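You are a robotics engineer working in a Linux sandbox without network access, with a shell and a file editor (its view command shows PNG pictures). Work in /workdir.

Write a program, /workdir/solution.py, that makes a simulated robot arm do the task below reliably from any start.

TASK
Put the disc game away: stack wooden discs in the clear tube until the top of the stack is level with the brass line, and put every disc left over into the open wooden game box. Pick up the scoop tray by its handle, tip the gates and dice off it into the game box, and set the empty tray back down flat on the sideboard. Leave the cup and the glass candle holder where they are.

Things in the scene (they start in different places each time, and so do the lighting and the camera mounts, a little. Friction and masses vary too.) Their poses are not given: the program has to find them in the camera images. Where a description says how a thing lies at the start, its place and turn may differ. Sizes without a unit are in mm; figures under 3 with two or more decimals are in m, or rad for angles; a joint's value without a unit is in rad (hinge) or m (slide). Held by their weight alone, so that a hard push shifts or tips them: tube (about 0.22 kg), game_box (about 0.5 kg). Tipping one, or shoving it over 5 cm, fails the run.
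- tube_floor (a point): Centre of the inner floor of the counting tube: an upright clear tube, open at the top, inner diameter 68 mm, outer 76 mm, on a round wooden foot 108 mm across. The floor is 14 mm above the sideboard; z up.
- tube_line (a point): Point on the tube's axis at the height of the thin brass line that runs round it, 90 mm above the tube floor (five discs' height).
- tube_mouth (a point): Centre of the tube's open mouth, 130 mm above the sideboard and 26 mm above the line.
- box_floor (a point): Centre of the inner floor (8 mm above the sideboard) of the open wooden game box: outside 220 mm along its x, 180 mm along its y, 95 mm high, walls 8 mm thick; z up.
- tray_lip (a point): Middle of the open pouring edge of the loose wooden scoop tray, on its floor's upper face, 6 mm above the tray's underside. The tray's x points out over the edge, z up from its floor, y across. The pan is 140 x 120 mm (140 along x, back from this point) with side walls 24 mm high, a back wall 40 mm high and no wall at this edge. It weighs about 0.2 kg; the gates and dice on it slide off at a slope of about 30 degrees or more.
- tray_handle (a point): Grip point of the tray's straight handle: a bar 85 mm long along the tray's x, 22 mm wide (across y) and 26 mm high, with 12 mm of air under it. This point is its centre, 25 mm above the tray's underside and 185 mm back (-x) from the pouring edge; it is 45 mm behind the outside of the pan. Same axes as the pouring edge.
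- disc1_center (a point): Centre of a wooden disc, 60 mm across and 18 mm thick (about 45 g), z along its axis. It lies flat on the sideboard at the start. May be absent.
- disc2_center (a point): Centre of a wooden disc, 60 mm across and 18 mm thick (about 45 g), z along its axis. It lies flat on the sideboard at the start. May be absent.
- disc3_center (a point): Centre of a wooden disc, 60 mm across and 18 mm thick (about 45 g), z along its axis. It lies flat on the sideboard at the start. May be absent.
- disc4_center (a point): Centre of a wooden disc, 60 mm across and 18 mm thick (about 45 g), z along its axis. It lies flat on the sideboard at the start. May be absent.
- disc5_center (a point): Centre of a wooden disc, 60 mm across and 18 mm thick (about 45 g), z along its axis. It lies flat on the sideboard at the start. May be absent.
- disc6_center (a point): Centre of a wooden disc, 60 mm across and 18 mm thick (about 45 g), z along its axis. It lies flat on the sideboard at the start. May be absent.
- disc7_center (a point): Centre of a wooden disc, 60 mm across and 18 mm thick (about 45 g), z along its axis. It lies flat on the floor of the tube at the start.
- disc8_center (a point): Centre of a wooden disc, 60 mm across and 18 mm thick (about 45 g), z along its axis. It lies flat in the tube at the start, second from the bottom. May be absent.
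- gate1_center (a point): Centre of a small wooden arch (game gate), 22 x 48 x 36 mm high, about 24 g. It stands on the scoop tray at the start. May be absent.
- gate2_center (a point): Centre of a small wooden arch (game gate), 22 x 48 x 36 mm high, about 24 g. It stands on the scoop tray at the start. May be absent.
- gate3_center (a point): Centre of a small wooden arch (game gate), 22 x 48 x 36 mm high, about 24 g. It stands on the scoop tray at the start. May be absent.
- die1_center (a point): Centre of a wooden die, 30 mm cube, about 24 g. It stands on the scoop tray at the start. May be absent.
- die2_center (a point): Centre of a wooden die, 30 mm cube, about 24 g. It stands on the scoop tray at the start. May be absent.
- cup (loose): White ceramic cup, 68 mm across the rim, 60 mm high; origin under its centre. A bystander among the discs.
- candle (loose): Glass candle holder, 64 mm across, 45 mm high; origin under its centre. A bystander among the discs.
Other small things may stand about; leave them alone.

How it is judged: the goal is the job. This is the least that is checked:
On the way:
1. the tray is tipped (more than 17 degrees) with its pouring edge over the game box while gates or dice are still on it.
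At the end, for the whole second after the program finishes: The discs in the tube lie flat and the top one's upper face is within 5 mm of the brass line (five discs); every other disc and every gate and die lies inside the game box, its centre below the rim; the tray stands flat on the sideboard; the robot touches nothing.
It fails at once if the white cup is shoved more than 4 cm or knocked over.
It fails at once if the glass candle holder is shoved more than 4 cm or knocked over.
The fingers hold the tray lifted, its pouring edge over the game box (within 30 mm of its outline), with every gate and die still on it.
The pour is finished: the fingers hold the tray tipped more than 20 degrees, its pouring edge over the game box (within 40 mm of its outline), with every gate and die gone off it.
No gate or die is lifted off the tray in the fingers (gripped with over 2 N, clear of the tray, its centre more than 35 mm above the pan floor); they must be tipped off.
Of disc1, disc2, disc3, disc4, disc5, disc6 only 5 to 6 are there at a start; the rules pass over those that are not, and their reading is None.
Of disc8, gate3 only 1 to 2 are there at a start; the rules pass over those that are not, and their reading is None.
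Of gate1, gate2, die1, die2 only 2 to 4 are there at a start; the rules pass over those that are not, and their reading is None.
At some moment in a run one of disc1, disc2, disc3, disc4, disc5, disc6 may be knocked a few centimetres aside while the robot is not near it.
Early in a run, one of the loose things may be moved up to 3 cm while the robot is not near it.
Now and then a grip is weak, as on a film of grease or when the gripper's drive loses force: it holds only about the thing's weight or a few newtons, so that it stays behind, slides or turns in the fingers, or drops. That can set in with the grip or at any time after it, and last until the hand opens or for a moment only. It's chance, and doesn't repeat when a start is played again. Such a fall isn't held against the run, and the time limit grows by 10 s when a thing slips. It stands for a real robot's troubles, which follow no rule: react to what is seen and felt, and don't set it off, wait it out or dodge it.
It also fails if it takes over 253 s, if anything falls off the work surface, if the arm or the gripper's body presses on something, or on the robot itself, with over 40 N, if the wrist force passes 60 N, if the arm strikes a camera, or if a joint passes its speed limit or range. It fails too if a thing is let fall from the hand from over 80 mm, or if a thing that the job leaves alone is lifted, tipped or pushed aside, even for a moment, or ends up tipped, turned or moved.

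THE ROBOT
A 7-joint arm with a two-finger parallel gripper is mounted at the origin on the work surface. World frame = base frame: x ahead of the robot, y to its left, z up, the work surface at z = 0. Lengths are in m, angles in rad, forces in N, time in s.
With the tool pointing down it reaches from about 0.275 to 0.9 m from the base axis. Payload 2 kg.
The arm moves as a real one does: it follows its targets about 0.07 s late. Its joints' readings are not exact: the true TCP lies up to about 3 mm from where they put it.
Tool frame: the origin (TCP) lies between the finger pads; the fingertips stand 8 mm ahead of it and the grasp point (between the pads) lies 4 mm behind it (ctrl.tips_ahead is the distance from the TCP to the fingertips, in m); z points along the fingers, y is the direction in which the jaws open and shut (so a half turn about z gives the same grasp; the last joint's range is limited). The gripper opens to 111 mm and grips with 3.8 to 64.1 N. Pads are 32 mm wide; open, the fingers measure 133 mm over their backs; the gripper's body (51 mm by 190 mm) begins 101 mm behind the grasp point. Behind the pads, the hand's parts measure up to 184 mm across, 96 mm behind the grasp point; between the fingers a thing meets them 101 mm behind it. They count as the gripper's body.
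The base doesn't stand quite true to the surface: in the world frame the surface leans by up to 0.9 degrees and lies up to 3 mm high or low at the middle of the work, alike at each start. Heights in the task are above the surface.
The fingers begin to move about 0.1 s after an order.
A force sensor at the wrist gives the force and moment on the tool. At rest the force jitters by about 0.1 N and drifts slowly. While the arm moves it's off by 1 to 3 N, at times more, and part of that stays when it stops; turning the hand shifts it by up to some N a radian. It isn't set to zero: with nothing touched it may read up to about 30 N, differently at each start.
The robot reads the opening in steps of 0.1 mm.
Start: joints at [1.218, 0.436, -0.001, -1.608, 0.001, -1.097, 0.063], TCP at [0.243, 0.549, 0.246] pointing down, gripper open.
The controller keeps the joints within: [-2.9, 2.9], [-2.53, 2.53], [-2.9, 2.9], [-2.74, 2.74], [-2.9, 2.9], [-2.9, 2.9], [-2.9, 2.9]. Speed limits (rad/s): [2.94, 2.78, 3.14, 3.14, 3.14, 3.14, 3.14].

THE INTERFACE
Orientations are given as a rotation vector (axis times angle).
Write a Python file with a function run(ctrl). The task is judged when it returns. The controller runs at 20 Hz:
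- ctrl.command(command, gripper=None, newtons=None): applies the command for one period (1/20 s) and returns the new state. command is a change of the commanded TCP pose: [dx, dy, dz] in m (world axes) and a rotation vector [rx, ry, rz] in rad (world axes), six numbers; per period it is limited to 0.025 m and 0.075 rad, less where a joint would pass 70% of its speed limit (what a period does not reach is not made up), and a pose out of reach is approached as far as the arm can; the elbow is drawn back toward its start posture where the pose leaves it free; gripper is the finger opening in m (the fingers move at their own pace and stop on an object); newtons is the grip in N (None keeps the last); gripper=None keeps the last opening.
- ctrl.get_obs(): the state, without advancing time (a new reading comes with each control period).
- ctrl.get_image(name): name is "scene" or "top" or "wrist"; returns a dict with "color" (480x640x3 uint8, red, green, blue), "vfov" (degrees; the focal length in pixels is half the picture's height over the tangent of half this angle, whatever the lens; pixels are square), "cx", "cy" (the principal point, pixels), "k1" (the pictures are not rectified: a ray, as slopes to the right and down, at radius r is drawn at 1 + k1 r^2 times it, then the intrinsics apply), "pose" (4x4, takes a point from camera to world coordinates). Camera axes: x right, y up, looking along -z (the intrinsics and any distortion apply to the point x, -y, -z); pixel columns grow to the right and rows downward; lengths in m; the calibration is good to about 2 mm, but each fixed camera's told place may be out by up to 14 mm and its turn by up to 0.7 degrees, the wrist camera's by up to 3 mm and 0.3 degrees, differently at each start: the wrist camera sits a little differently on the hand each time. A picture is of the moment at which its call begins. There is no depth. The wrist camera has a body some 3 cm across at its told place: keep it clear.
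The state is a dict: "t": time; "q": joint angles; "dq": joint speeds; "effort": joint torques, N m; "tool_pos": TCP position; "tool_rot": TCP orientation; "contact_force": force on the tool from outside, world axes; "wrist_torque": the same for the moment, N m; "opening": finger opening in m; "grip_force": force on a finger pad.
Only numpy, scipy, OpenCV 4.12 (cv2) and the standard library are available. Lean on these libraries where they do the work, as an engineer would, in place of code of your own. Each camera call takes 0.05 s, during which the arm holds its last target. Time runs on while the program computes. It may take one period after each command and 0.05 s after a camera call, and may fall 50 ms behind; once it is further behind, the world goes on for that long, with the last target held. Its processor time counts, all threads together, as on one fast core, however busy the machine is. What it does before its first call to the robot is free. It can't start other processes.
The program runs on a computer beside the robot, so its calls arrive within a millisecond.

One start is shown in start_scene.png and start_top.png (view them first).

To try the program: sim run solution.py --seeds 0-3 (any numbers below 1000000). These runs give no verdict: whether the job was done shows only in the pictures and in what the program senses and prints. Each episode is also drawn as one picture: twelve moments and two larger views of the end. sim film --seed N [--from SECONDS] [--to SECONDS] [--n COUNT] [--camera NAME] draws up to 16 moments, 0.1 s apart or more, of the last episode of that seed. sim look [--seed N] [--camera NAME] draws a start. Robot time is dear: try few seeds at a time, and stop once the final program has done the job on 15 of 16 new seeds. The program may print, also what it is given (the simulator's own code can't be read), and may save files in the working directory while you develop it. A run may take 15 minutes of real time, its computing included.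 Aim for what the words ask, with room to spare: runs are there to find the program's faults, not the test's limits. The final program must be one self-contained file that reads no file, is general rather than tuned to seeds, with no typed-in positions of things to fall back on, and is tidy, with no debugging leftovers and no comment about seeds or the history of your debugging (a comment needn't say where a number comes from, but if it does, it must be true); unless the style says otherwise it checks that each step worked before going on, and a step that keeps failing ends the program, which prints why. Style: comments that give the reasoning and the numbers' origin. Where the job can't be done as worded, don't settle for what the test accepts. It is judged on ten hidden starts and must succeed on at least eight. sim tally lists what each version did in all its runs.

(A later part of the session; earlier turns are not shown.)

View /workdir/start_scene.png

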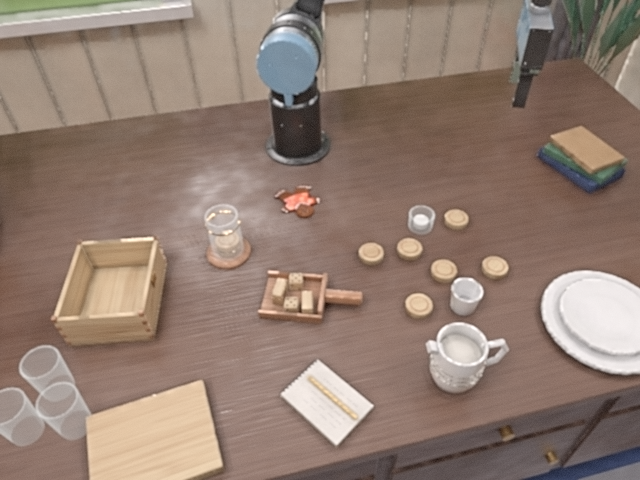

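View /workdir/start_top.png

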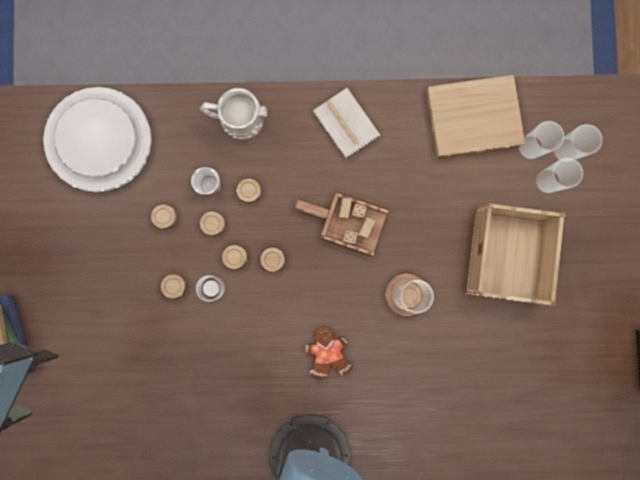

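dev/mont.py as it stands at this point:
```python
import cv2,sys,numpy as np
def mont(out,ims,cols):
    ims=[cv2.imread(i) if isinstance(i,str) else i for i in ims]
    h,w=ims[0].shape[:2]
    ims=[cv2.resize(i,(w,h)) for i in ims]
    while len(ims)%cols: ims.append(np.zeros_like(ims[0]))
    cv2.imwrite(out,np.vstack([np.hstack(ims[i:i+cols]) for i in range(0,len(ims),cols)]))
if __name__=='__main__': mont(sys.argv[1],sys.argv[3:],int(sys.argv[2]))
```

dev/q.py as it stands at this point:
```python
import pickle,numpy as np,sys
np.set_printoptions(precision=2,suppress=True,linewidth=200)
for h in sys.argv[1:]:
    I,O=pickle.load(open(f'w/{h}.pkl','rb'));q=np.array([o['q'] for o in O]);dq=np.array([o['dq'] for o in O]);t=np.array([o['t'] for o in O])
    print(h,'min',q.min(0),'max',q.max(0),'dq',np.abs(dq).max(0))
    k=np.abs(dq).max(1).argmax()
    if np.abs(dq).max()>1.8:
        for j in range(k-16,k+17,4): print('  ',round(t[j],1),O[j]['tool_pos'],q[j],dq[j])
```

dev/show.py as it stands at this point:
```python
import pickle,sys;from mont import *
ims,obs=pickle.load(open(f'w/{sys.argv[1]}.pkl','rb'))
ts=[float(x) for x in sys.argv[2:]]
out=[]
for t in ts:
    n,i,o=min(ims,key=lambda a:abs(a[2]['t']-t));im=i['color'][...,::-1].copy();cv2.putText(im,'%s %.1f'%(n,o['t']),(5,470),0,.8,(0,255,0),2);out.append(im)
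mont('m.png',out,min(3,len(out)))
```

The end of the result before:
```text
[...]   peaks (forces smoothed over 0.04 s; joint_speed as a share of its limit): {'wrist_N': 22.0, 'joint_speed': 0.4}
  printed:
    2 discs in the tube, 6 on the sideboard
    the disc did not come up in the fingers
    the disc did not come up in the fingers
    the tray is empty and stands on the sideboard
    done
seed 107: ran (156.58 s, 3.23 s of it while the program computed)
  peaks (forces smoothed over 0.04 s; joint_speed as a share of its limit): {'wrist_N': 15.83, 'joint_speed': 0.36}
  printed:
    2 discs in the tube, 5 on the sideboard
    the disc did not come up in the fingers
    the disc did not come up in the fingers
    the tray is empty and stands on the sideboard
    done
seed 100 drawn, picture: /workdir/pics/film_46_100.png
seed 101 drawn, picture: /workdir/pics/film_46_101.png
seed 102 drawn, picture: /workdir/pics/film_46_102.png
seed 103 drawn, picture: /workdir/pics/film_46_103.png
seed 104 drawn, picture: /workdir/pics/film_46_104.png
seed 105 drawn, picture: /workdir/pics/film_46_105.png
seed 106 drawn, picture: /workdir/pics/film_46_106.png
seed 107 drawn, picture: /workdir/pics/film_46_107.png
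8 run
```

```bash
cd /workdir/dev; cat > ends.py <<'E'
import sys,cv2;from mont import *
o=[]
for f in sys.argv[1:]:
    i=cv2.imread(f)[675:1125].copy();cv2.putText(i,f.split('_')[-1][:-4],(10,430),0,1.2,(0,255,0),2);o.append(cv2.resize(i,(1000,375),interpolation=cv2.INTER_AREA))
mont('m.png',o,2)
E
python3 ends.py ../pics/film_46_10?.png; (cat dbg.py; echo "Job.drop_in_tube=lambda s,x:(s.locate_tube(),1/0)") > i1.py; cd ..; sim run dev/i1.py --seeds 104 > dev/o1.txt; grep -E 'choose|peaks' dev/o1.txt; cd dev; python3 q.py $(grep LOG o1.txt | awk '{print $2}')
```

View /workdir/dev/m.png

```text
  peaks (forces smoothed over 0.04 s; joint_speed as a share of its limit): {'wrist_N': 6.98, 'joint_speed': 0.7}
      [6.3] choose 5 [0.438 0.17  0.018] -1.026 0.0489
8cfe0 min [-0.52  0.11 -0.55 -2.33 -0.59 -1.12 -0.95] max [ 1.22  0.84 -0.   -1.59  0.16 -0.43  2.33] dq [1.11 0.55 0.36 0.61 0.96 0.59 2.21]
   16.4 [0.43 0.16 0.18] [ 1.15  0.45 -0.45 -2.08 -0.43 -0.76  2.03] [-0.17 -0.32  0.01 -0.33 -0.09  0.32 -0.4 ]
   16.6 [0.42 0.13 0.18] [ 1.09  0.37 -0.44 -2.16 -0.45 -0.69  1.91] [-0.4  -0.47  0.05 -0.44 -0.02  0.44 -0.88]
   16.8 [0.41 0.1  0.18] [ 0.97  0.27 -0.42 -2.25 -0.42 -0.6   1.67] [-0.83 -0.54  0.2  -0.36  0.33  0.33 -1.62]
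   17.0 [0.39 0.05 0.18] [ 0.77  0.18 -0.37 -2.29 -0.31 -0.57  1.28] [-1.1  -0.34  0.27 -0.09  0.78  0.03 -2.17]
   17.2 [0.38 0.01 0.18] [ 0.56  0.14 -0.33 -2.29 -0.14 -0.59  0.84] [-1.01 -0.08  0.14  0.11  0.83 -0.26 -2.21]
   17.4 [ 0.37 -0.02  0.18] [ 0.37  0.14 -0.31 -2.26 -0.01 -0.66  0.44] [-0.82  0.07  0.06  0.19  0.46 -0.38 -1.65]
   17.6 [ 0.36 -0.05  0.18] [ 0.25  0.16 -0.3  -2.22  0.05 -0.72  0.2 ] [-0.43  0.1   0.04  0.13  0.14 -0.26 -0.86]
   17.8 [ 0.35 -0.07  0.18] [ 0.19  0.17 -0.29 -2.21  0.06 -0.76  0.08] [-0.18  0.04  0.04  0.05  0.02 -0.1  -0.3 ]
   18.0 [ 0.35 -0.07  0.18] [ 0.18  0.17 -0.28 -2.2   0.07 -0.77  0.06] [-0.    0.    0.04 -0.    0.   -0.   -0.  ]
```

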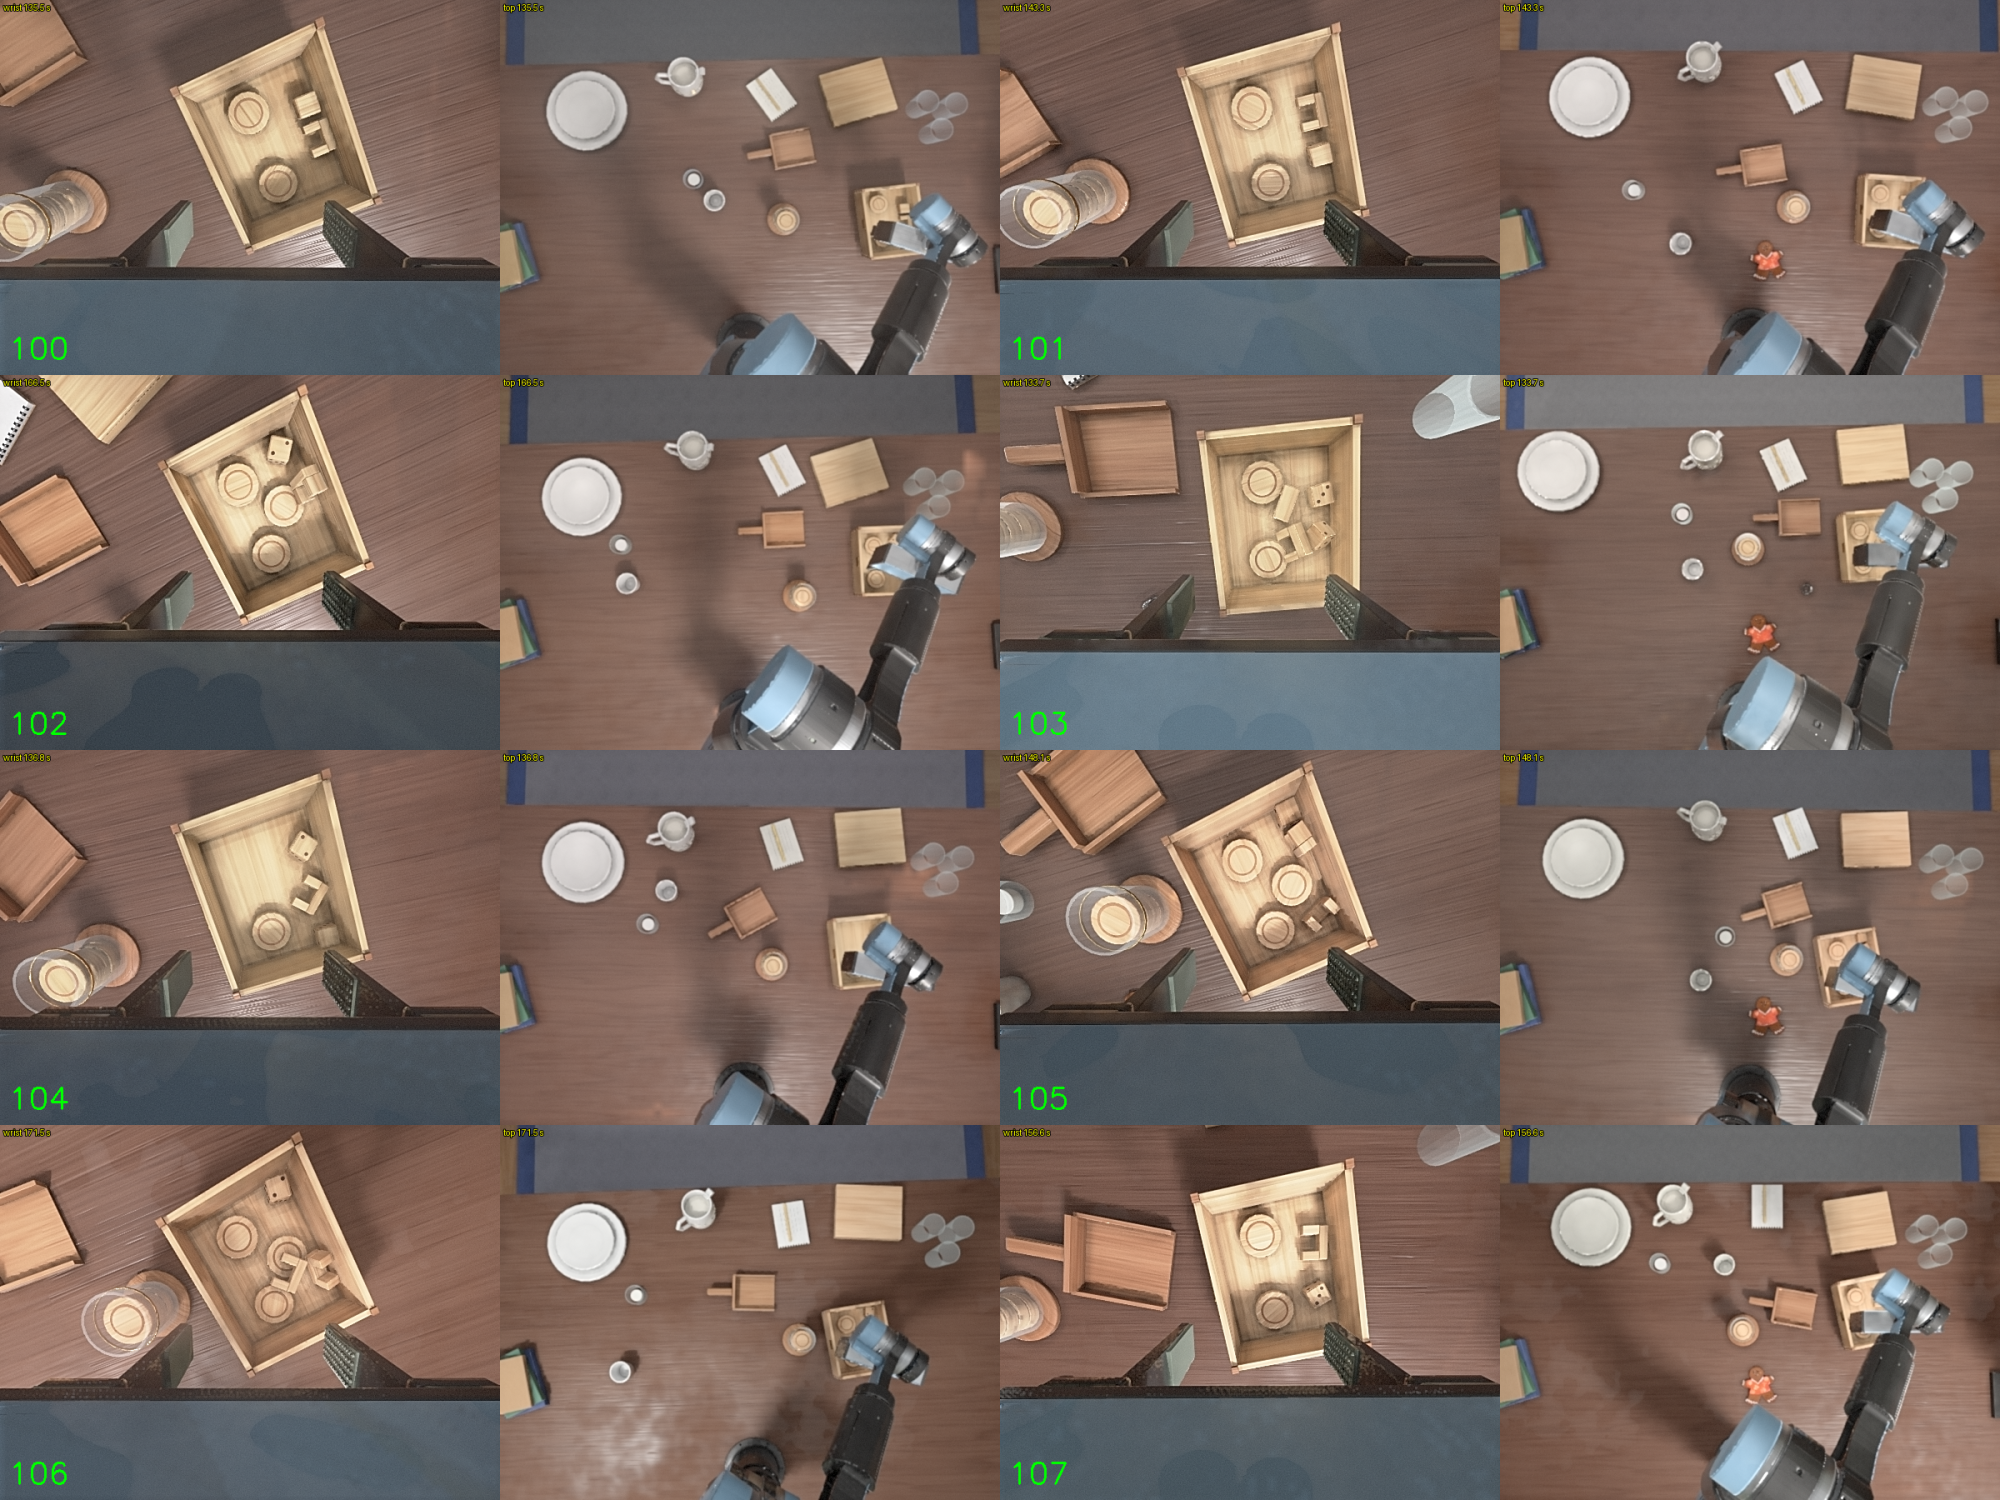

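```bash
cd /workdir; sim run solution.py --seeds 108-115 > dev/f2.txt; grep -v -E 'discs in the (tube|box)$' dev/f2.txt; cd dev; python3 ends.py $(grep drawn f2.txt | awk '{print $NF}')
```

View /workdir/dev/m.png

```text
seed 108: ran (180.95 s, 4.2 s of it while the program computed)
  peaks (forces smoothed over 0.04 s; joint_speed as a share of its limit): {'wrist_N': 16.1, 'joint_speed': 0.68}
  printed:
    1 discs in the tube, 5 on the sideboard
    the disc has moved in the fingers; putting it back
    the disc did not come up in the fingers
    the grip on the disc is weak; putting it back
    the tray is empty and stands on the sideboard
    done
seed 109: ran (158.22 s, 2.67 s of it while the program computed)
  peaks (forces smoothed over 0.04 s; joint_speed as a share of its limit): {'wrist_N': 16.91, 'joint_speed': 0.38}
  printed:
    2 discs in the tube, 5 on the sideboard
    the grip on the disc is weak; putting it back
    the tray is empty and stands on the sideboard
    done
seed 110: ran (138.47 s, 4.08 s of it while the program computed)
  peaks (forces smoothed over 0.04 s; joint_speed as a share of its limit): {'wrist_N': 18.07, 'joint_speed': 0.31}
  printed:
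    2 discs in the tube, 5 on the sideboard
    the disc slipped out on the way to the box
    the tray is empty and stands on the sideboard
    done
seed 111: ran (97.93 s, 3.83 s of it while the program computed)
  peaks (forces smoothed over 0.04 s; joint_speed as a share of its limit): {'wrist_N': 9.16, 'joint_speed': 0.7}
  printed:
    1 discs in the tube, 6 on the sideboard
    the disc has moved in the fingers; putting it back
    the disc has moved in the fingers; putting it back
    the disc has moved in the fingers; putting it back
    the disc has moved in the fingers; putting it back
    stopped: 4 tries in a row at moving a disc went wrong
seed 112: ran (154.01 s, 4.36 s of it while the program computed)
  peaks (forces smoothed over 0.04 s; joint_speed as a share of its limit): {'wrist_N': 15.71, 'joint_speed': 0.61}
  printed:
    1 discs in the tube, 5 on the sideboard
    the grip on the disc is weak; putting it back
    the tray is empty and stands on the sideboard
    done
seed 113: ran (128.52 s, 4.07 s of it while the program computed)
  peaks (forces smoothed over 0.04 s; joint_speed as a share of its limit): {'wrist_N': 18.12, 'joint_speed': 0.37}
  printed:
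    2 discs in the tube, 5 on the sideboard
    the tray is empty and stands on the sideboard
    done
seed 114: ran (204.6 s, 4.85 s of it while the program computed)
  peaks (forces smoothed over 0.04 s; joint_speed as a share of its limit): {'wrist_N': 22.93, 'joint_speed': 0.64}
  printed:
    1 discs in the tube, 6 on the sideboard
    the disc has moved in the fingers; putting it back
    the disc has moved in the fingers; putting it back
    the disc did not come up in the fingers
    the tray is empty and stands on the sideboard
    done
seed 115: ran (154.57 s, 3.87 s of it while the program computed)
  peaks (forces smoothed over 0.04 s; joint_speed as a share of its limit): {'wrist_N': 17.58, 'joint_speed': 0.37}
  printed:
    2 discs in the tube, 6 on the sideboard
    the grip on the tray is not firm; gripping again
    the grip on the tray is not firm; gripping again
    the grip on the tray is not firm; gripping again
    the grip on the tray is not firm; gripping again
    stopped: the tray could not be emptied
seed 108 drawn, picture: /workdir/pics/film_55_108.png
seed 109 drawn, picture: /workdir/pics/film_55_109.png
seed 110 drawn, picture: /workdir/pics/film_55_110.png
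seed 111 drawn, picture: /workdir/pics/film_55_111.png
seed 112 drawn, picture: /workdir/pics/film_55_112.png
seed 113 drawn, picture: /workdir/pics/film_55_113.png
seed 114 drawn, picture: /workdir/pics/film_55_114.png
seed 115 drawn, picture: /workdir/pics/film_55_115.png
8 run
```

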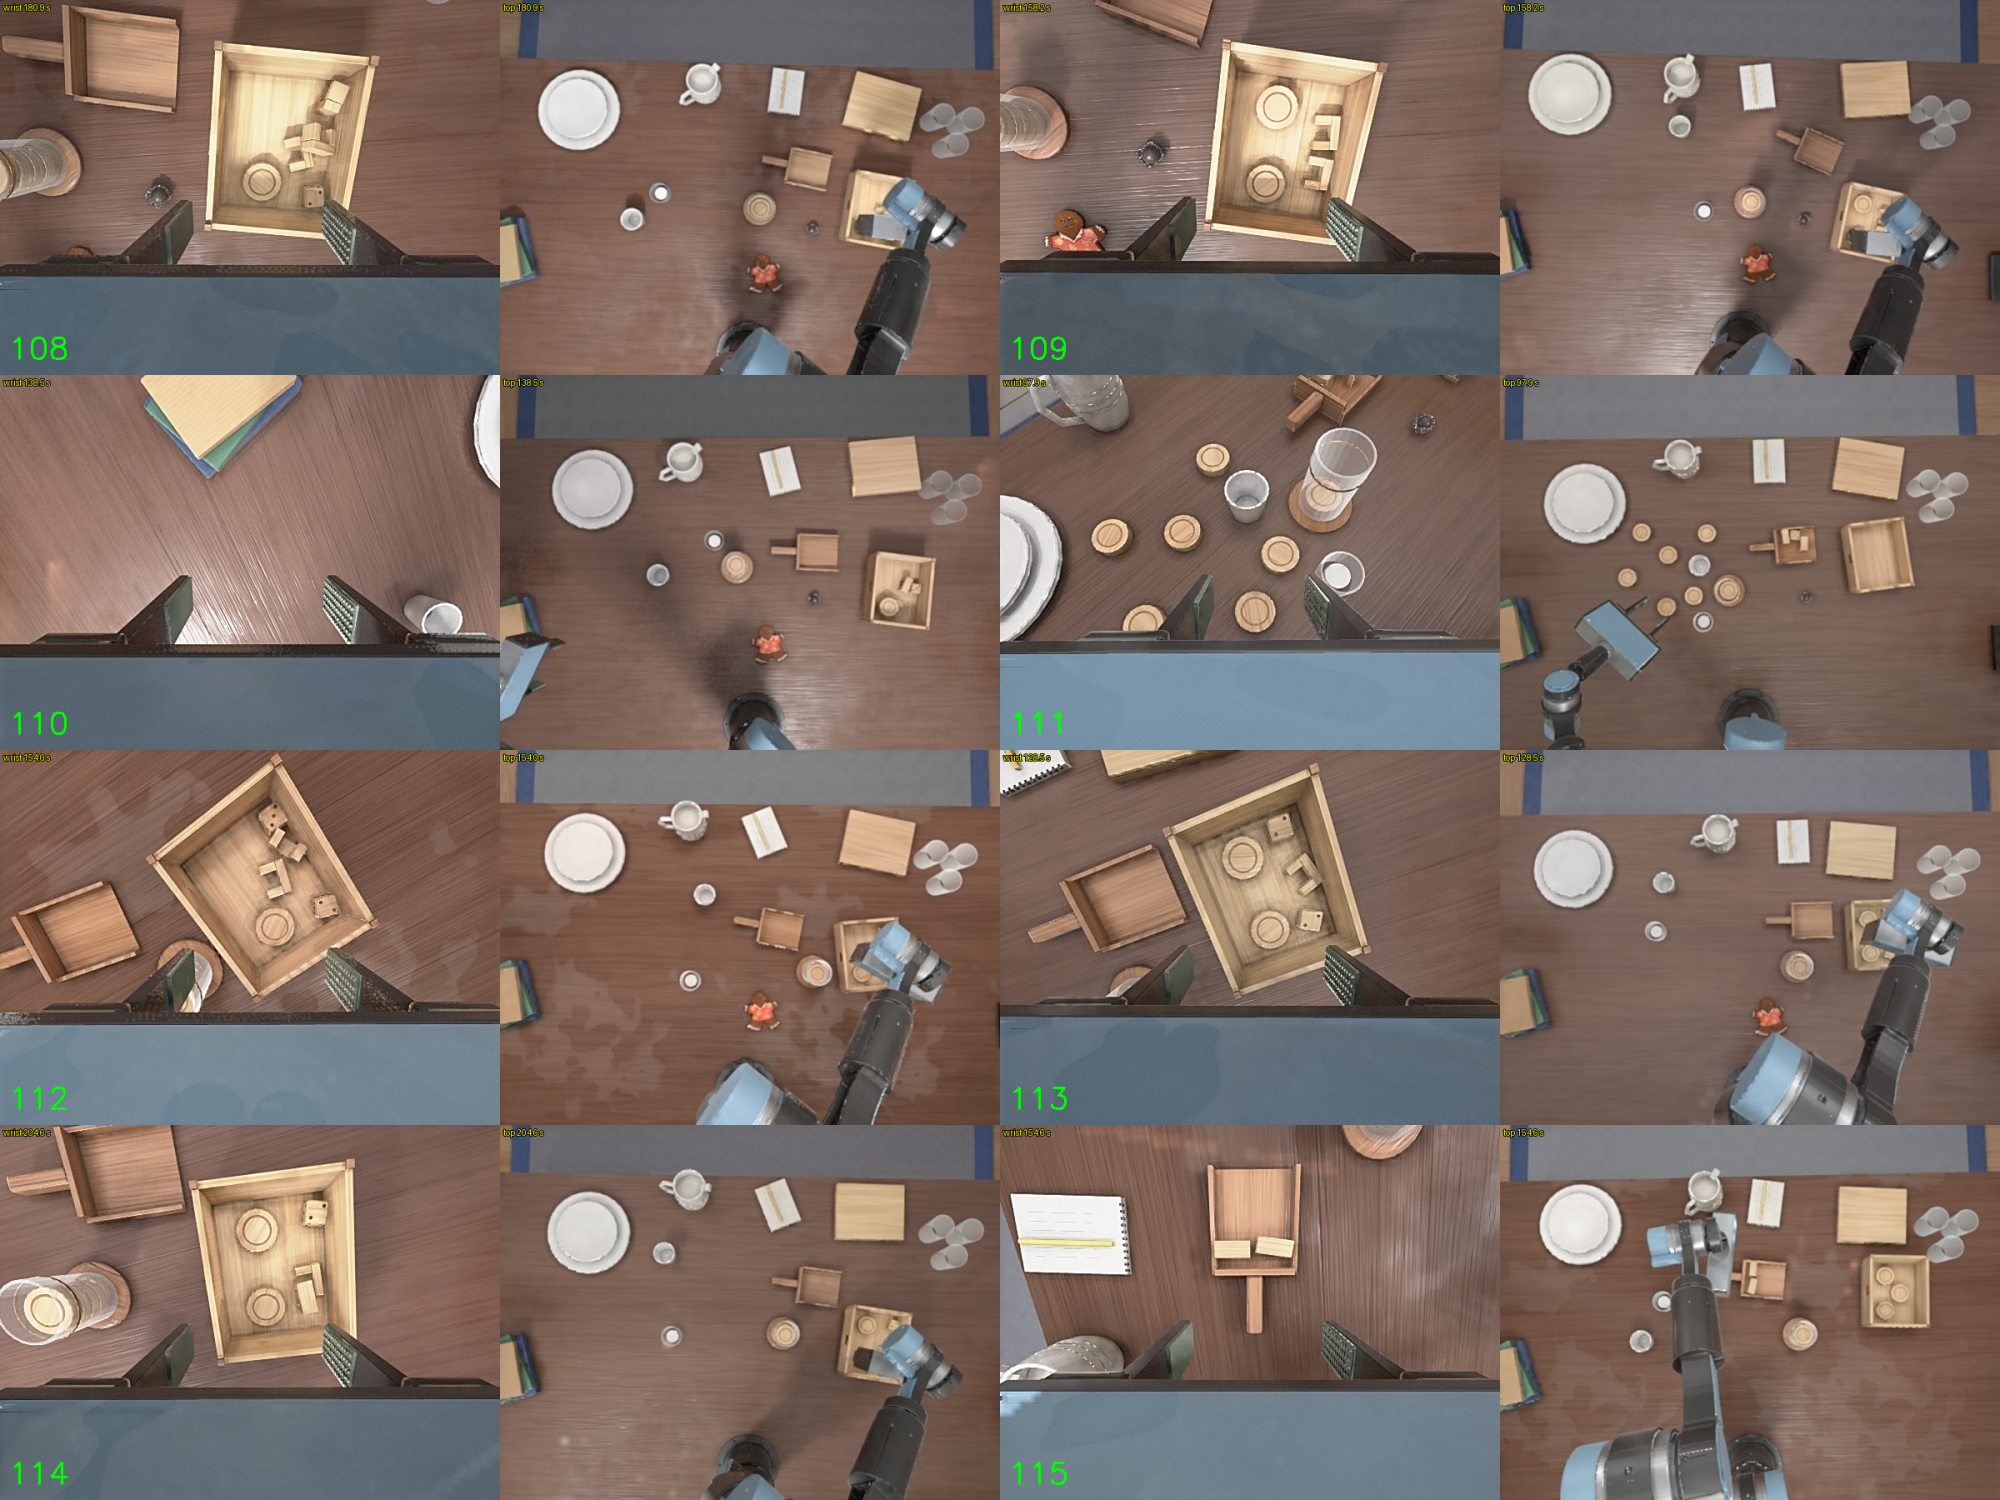

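```bash
cd /workdir/dev; (cat dbg.py; cat <<'E'
_d=Job.drop_in_tube
def d(s,x):
    _d(s,x); raise Failure('end')
Job.drop_in_tube=d
E
) > i1.py; (cat dbg.py; echo "TRIES=2
Job.clear_discs=lambda s:s.overview()[1]
Job.pour=lambda s:1/0") > i2.py; cd ..; sim run dev/i1.py --seeds 111,114,108 > dev/o1.txt; sim run dev/i2.py --seeds 115 > dev/o2.txt; cat dev/o1.txt dev/o2.txt
```

```text
seed 111: ran (30.59 s, 2.29 s of it while the program computed)
  peaks (forces smoothed over 0.04 s; joint_speed as a share of its limit): {'wrist_N': 14.19, 'joint_speed': 0.43}
  printed:
      [5.3] rim [0.432 0.066] 0.5168 [0.4309 0.0623 0.1309] 0.975
      [6.3] rim [0.4329 0.0603] 0.6363 [0.431  0.0625 0.1307] 1.0
      [6.3] count 1.0161 1.0
      [8.8] box [ 0.534  -0.444   0.1047] [ 0.537  -0.426   0.1396] [ 0.5388 -0.4254  0.1354] 0.9645
      [8.8] shifts [-0.001   0.0185  0.    ] [0.0048 0.0186 0.    ]
    1 discs in the tube, 6 on the sideboard
      [8.8] choose 6 [0.63  0.348 0.018] 2.1627 0.0322
      [13.4] disc [0.63  0.352 0.018] [0.6297 0.3523 0.013 ] 0.8667
      [15.6] floor 0.0052 0.0022
      [16.5] grip 0.0589 24.6157 [ 0.0002 -0.      0.0133]
      [20.5] rim [0.433  0.0605] 0.6339 [0.4311 0.0625 0.1306] 1.0
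      [20.5] held [0.0067 0.0018 0.0058] [-1.0471 -6.9262] 1.0 0.0581 24.9997
      [21.6] above 0.0261 0.0729 [ 0.0004  0.0002 -0.0002]
      [26.5] rimtouch 0.1314 0.0007 [-0.0002 -0.0004 -0.0053] 0.0581
      [29.2] rim [0.4331 0.0605] 0.6199 [0.431  0.0624 0.1306] 1.0
      [29.2] count 1.8662 1.0
    2 discs in the tube
    stopped: end
    LOG 82bfe
seed 114: ran (29.33 s, 2.13 s of it while the program computed)
  peaks (forces smoothed over 0.04 s; joint_speed as a share of its limit): {'wrist_N': 8.74, 'joint_speed': 0.63}
  printed:
      [5.5] rim [ 0.434 -0.108] 0.541 [ 0.4343 -0.1067  0.1307] 0.9667
      [6.6] rim [ 0.4343 -0.1087] 0.6532 [ 0.4345 -0.1067  0.1305] 1.0
      [6.6] count 1.1148 1.0
      [8.5] box [ 0.39   -0.411  -0.1571] [ 0.405  -0.39   -0.1222] [ 0.406  -0.3913 -0.1229] 0.9712
      [9.5] box [ 0.405  -0.39   -0.1222] [ 0.405  -0.39   -0.1222] [ 0.4064 -0.3914 -0.123 ] 0.9718
      [9.5] shifts [0.0145 0.0193 0.    ] [0.0164 0.0196 0.    ]
    1 discs in the tube, 6 on the sideboard
      [9.5] choose 6 [0.672 0.06  0.018] -1.3072 0.0765
      [13.6] disc [0.668 0.058 0.018] [0.6687 0.0578 0.0152] 1.0
      [15.9] floor 0.0068 0.0016
      [16.8] grip 0.0589 24.9977 [-0.      0.      0.0129]
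      [20.1] rim [ 0.4345 -0.1087] 0.6361 [ 0.4343 -0.1069  0.1305] 1.0
      [20.1] held [0.0011 0.001  0.0057] [ -3.8348 -17.9344] 1.0 0.0589 24.9973
    the disc has moved in the fingers; putting it back
    stopped: end
    LOG 5b568
seed 108: ran (27.35 s, 1.85 s of it while the program computed)
  peaks (forces smoothed over 0.04 s; joint_speed as a share of its limit): {'wrist_N': 10.5, 'joint_speed': 0.67}
  printed:
      [5.2] rim [ 0.468 -0.024] 0.6573 [ 0.4663 -0.0251  0.1291] 1.0
      [5.2] count 0.8867 1.0
      [7.2] box [ 0.468  -0.405  -0.1571] [ 0.468  -0.393  -0.1571] [ 0.4702 -0.393  -0.1456] 0.9571
      [7.2] shifts [0.0003 0.0109 0.    ] [0.0022 0.012  0.    ]
    1 discs in the tube, 5 on the sideboard
      [7.2] choose 5 [0.542 0.112 0.018] -1.1925 0.0302
      [11.0] disc [0.54  0.112 0.018] [0.5405 0.111  0.0142] 1.0
      [13.2] floor 0.0068 0.0025
      [14.1] grip 0.0588 24.9974 [ 0.     -0.      0.0129]
      [17.4] rim [ 0.4683 -0.0271] 0.6641 [ 0.4663 -0.0251  0.1289] 1.0
      [17.4] held [0.001  0.0009 0.0065] [ 0.1934 -4.1887] 1.0 0.0588 24.998
      [18.6] above 0.0278 0.0712 [-0.     -0.     -0.0005]
      [23.2] rimtouch 0.1322 0.0034 [ 0.0001 -0.     -0.0034] 0.0588
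      [26.0] rim [ 0.4683 -0.0271] 0.6556 [ 0.4662 -0.0251  0.1288] 1.0
      [26.0] count 1.9865 1.0
    2 discs in the tube
    stopped: end
    LOG 32acf
seed 108 drawn, picture: /workdir/pics/film_58_108.png
seed 111 drawn, picture: /workdir/pics/film_58_111.png
seed 114 drawn, picture: /workdir/pics/film_58_114.png
3 run
seed 115: ran (15.32 s, 1.57 s of it while the program computed)
  peaks (forces smoothed over 0.04 s; joint_speed as a share of its limit): {'wrist_N': 2.91, 'joint_speed': 0.37}
  printed:
    Traceback (most recent call last):
      File "/workdir/dev/i2.py", line 1068, in run
        try: _run(w)
             ~~~~^^^
      File "/workdir/dev/i2.py", line 1048, in run
        Job(ctrl).run()
        ~~~~~~~~~~~~~^^
      File "/workdir/dev/i2.py", line 610, in run
        self.empty_tray(clutter)
        ~~~~~~~~~~~~~~~^^^^^^^^^
      File "/workdir/dev/i2.py", line 933, in empty_tray
        self.pour()
        ~~~~~~~~~^^
      File "/workdir/dev/i2.py", line 1075, in <lambda>
        Job.pour=lambda s:1/0
                          ~^~
    ZeroDivisionError: division by zero
      [5.2] rim [ 0.428 -0.166] 0.6263 [ 0.4252 -0.1636  0.1311] 0.8417
      [5.2] count 1.8242 1.0
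      [7.1] box [ 0.543  -0.468  -0.0524] [ 0.552  -0.462  -0.0175] [ 0.5534 -0.4638 -0.0242] 1.0
      [7.1] shifts [0.0092 0.0024 0.    ] [0.0104 0.0042 0.    ]
    2 discs in the tube, 6 on the sideboard
      [10.4] tray [ 0.6002 -0.1176 -1.6755] [ 0.6002 -0.1206 -1.6755] [ 0.6002 -0.1191 -1.6711] 0.9401
      [10.4] hold [-0.166  0.     0.01 ] [0.033 0.023 0.016 0.033 0.023 0.016 0.034 0.025 0.019]
      [14.0] sag -0.7345 [ 0.0003 -0.0004 -0.0042] [0.58 0.58]
    LOG adb91
seed 115 drawn, picture: /workdir/pics/film_59_115.png
1 run
```

```bash
cd /workdir; sim film --seed 114 --from 16.2 --to 20.2 --n 16 --camera wrist; sim run dev/dbg.py --seeds 115 > dev/o2.txt; sed -n '/3 discs in the box/,$p' dev/o2.txt; ls -t pics | head -3
```

```text
picture: /workdir/pics/part_3_114.png
    3 discs in the box
      [133.2] box [ 0.5534 -0.4639 -0.0247] [ 0.5534 -0.4639 -0.0247] [ 0.5533 -0.4639 -0.0244] 0.9716
      [136.5] tray [ 0.6002 -0.1176 -1.6755] [ 0.6002 -0.1206 -1.6755] [ 0.6    -0.1191 -1.6723] 0.9461
      [136.5] hold [-0.166  0.     0.01 ] [0.105 0.106 0.11  0.11  0.111 0.114 0.115 0.117 0.12 ]
      [140.1] sag 5.272 [-0.0003 -0.0002  0.0002] [0.56 0.56]
    the grip on the tray is not firm; gripping again
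      [144.7] tray [ 0.6    -0.1191 -1.6723] [ 0.6    -0.1191 -1.6723] [ 0.5988 -0.1192 -1.6744] 0.9401
      [144.7] pan 539
      [144.7] hold [-0.166  0.     0.01 ] [0.106 0.107 0.111 0.11  0.112 0.115 0.116 0.117 0.12 ]
      [148.3] sag 5.6108 [-0.0007 -0.0005  0.0001] [0.57 0.57]
    the grip on the tray is not firm; gripping again
      [152.9] tray [ 0.5988 -0.1192 -1.6744] [ 0.5988 -0.1192 -1.6744] [ 0.5984 -0.119  -1.6711] 0.9401
      [152.9] pan 548
      [152.9] hold [-0.166  0.     0.01 ] [0.106 0.108 0.112 0.111 0.112 0.116 0.117 0.118 0.121]
      [156.5] sag 6.1851 [-0.0005 -0.0006  0.0008] [0.55 0.55]
    the grip on the tray is not firm; gripping again
      [161.1] tray [ 0.5984 -0.119  -1.6711] [ 0.5984 -0.119  -1.6711] [ 0.5969 -0.1191 -1.6735] 0.9581
      [161.1] pan 550
      [161.1] hold [-0.166  0.     0.01 ] [0.107 0.109 0.112 0.112 0.113 0.117 0.117 0.119 0.122]
      [164.7] sag 5.6743 [-0.0007 -0.0004  0.0001] [0.57 0.57]
    the grip on the tray is not firm; gripping again
      [169.3] tray [ 0.5969 -0.1191 -1.6735] [ 0.5969 -0.1191 -1.6735] [ 0.5966 -0.119  -1.67  ] 0.9581
      [169.3] pan 548
    stopped: the tray could not be emptied
    LOG adb91
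seed 115 drawn, picture: /workdir/pics/film_60_115.png
1 run
film_60_115.png
part_3_114.png
film_59_115.png
```

View /workdir/pics/part_3_114.png

```bash
cd /workdir/dev; python3 - <<'E'
import pickle,numpy as np
np.set_printoptions(precision=2,suppress=True,linewidth=200)
for h,a,b in (('adb91',138.3,140.2),('3508f',107.2,109.1)):
    I,O=pickle.load(open(f'w/{h}.pkl','rb'));print(h)
    for o in O[::2]:
        if a<o['t']<b: print(round(o['t'],2),o['tool_pos']*1e3,o['contact_force'],o['wrist_torque'],round(o['opening']*1e3,1),round(o['grip_force'],1))
E
cd ..; sim film --seed 115 --from 138.6 --to 141.6 --n 12 --camera wrist
```

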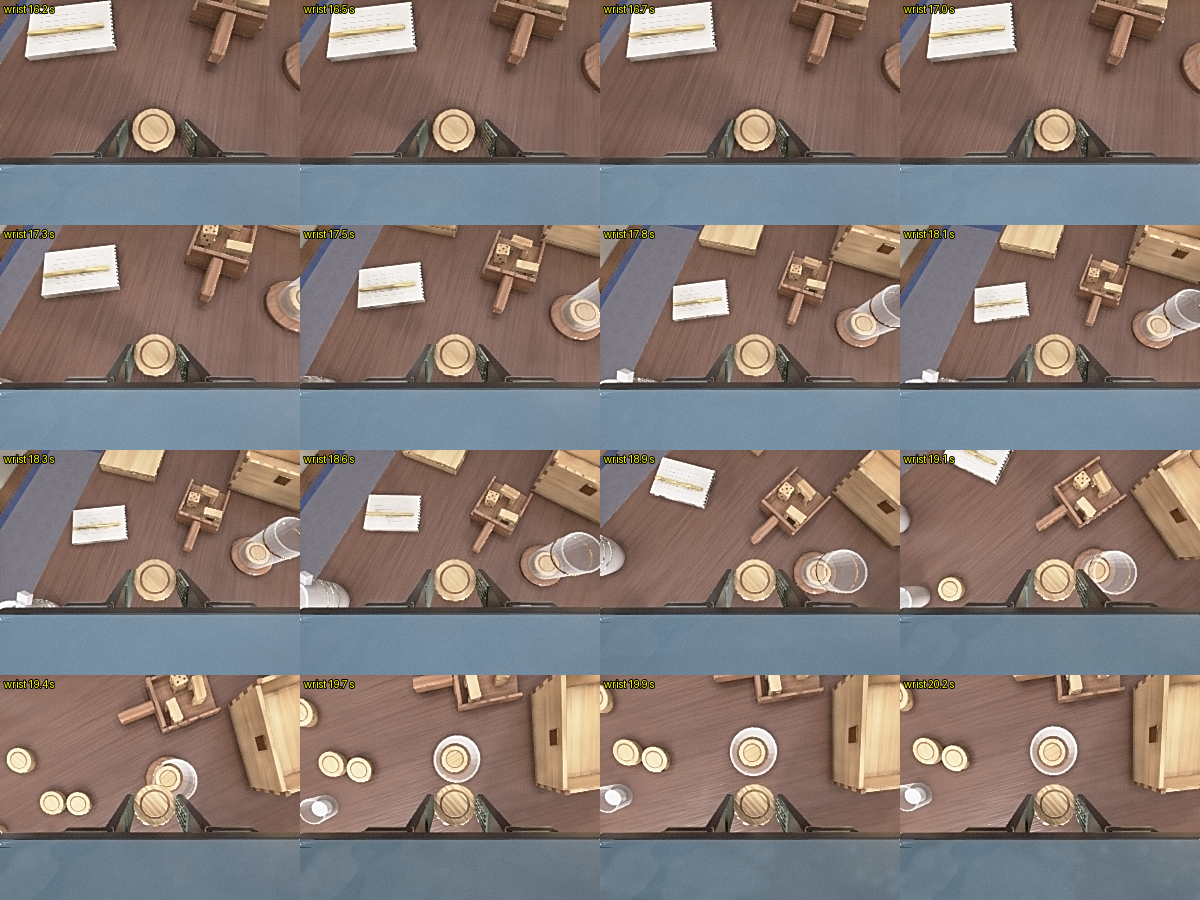

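```text
adb91
138.39 [616.78  45.95  28.15] [ 1.76 14.34  0.56] [ 0.33 -0.03  0.12] 46.0 0.0
138.49 [616.37  45.93  21.68] [-0.05 14.84  0.09] [ 0.33 -0.02  0.12] 46.0 0.0
138.59 [616.18  45.88  19.49] [ 0.34 14.99  0.49] [0.35 0.01 0.11] 46.0 0.0
138.69 [616.54  45.87  19.67] [ 0.38 14.77  0.18] [ 0.32 -0.01  0.11] 46.0 0.0
138.79 [616.85  45.98  20.26] [ 0.42 15.03  0.38] [ 0.32 -0.02  0.11] 46.0 0.0
138.89 [617.    46.05  20.66] [ 0.63 14.9   0.51] [ 0.33 -0.01  0.11] 39.6 0.0
138.99 [617.05  46.05  20.74] [-0.43 14.45  0.85] [0.29 0.28 0.09] 21.7 63.9
139.09 [617.03  46.06  20.74] [ 0.83 15.06  0.93] [0.38 0.04 0.11] 21.7 63.9
139.19 [617.03  46.06  20.74] [ 0.85 15.14  0.79] [0.4  0.04 0.11] 21.7 63.9
139.29 [616.93  46.08  21.05] [ 0.42 14.89 -2.51] [ 0.5  -0.04  0.1 ] 21.7 63.9
139.39 [616.43  46.06  23.18] [ 0.29 14.47 -2.55] [ 0.48 -0.02  0.11] 21.7 63.9
139.49 [616.24  45.94  26.75] [ 0.53 14.59 -1.55] [ 0.48 -0.04  0.11] 21.7 63.9
139.59 [616.23  45.92  30.27] [ 0.32 14.93 -2.11] [ 0.48 -0.02  0.12] 21.7 63.9
139.69 [616.57  45.98  33.5 ] [ 0.06 14.74 -2.67] [ 0.48 -0.04  0.11] 21.7 63.9
139.79 [616.73  46.01  36.51] [ 0.31 14.53 -2.56] [ 0.49 -0.03  0.11] 21.7 63.9
139.89 [616.83  46.    39.39] [ 0.33 14.79 -2.08] [ 0.49 -0.03  0.12] 21.7 63.9
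139.99 [617.18  46.03  41.11] [ 0.6  15.05 -2.04] [ 0.48 -0.03  0.12] 21.7 63.9
140.09 [617.36  46.09  41.18] [ 0.45 14.75 -2.14] [ 0.49 -0.03  0.1 ] 21.7 63.9
3508f
107.23 [642.98 -50.26  32.96] [19.09 -0.35 -5.16] [-0.06  0.53 -0.23] 46.0 0.0
107.33 [642.86 -50.23  25.41] [18.95  0.74 -6.11] [-0.08  0.53 -0.23] 46.0 0.0
107.43 [642.41 -50.21  20.98] [18.89 -0.28 -6.58] [-0.06  0.55 -0.22] 46.0 0.0
107.53 [642.57 -50.28  20.42] [19.2   0.   -5.86] [-0.08  0.54 -0.23] 46.0 0.0
107.63 [642.91 -50.28  20.86] [19.44 -0.07 -5.78] [-0.07  0.54 -0.23] 46.0 0.0
107.73 [643.15 -50.21  21.42] [19.06  0.07 -5.73] [-0.06  0.54 -0.22] 46.0 0.0
107.83 [643.23 -50.2   21.68] [19.23 -0.08 -6.13] [-0.07  0.53 -0.23] 28.1 0.0
107.93 [643.31 -50.2   21.7 ] [19.93 -0.08 -5.25] [ 0.04  0.54 -0.23] 21.7 63.9
108.03 [643.31 -50.19  21.71] [19.7  -0.05 -5.37] [ 0.01  0.57 -0.22] 21.7 63.9
108.13 [643.26 -50.19  21.77] [19.52 -0.34 -7.95] [ 0.02  0.48 -0.2 ] 21.7 63.9
108.23 [642.86 -50.04  22.74] [19.53  0.02 -8.66] [ 0.14  0.52 -0.23] 21.7 63.9
108.33 [642.47 -50.09  25.83] [19.2  -0.08 -8.2 ] [ 0.12  0.51 -0.23] 21.7 63.9
108.43 [642.45 -50.18  29.5 ] [19.1  -0.62 -8.69] [ 0.12  0.49 -0.23] 21.7 63.9
108.53 [642.55 -50.19  32.86] [18.87 -0.3  -8.76] [ 0.11  0.52 -0.23] 21.7 63.9
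108.63 [642.86 -50.19  35.97] [18.93 -0.56 -9.04] [ 0.12  0.51 -0.23] 21.7 63.9
108.73 [642.96 -50.2   38.96] [18.93 -0.57 -9.6 ] [ 0.13  0.5  -0.23] 21.7 63.9
108.83 [643.21 -50.23  41.47] [18.85 -0.01 -8.57] [ 0.12  0.51 -0.24] 21.7 63.9
108.93 [643.53 -50.24  42.23] [19.19 -0.19 -8.59] [ 0.13  0.51 -0.22] 21.7 63.9
109.03 [643.69 -50.2   42.11] [19.09  0.02 -8.95] [ 0.12  0.53 -0.24] 21.7 63.9
picture: /workdir/pics/part_4_115.png
```

View /workdir/pics/part_4_115.png

```bash
cd /workdir/dev; python3 show.py adb91 140.1 148.3; cp m.png m2.png; python3 show.py 3508f 109 111.8; python3 mont.py m.png 1 m2.png m.png
```

View /workdir/dev/m.png

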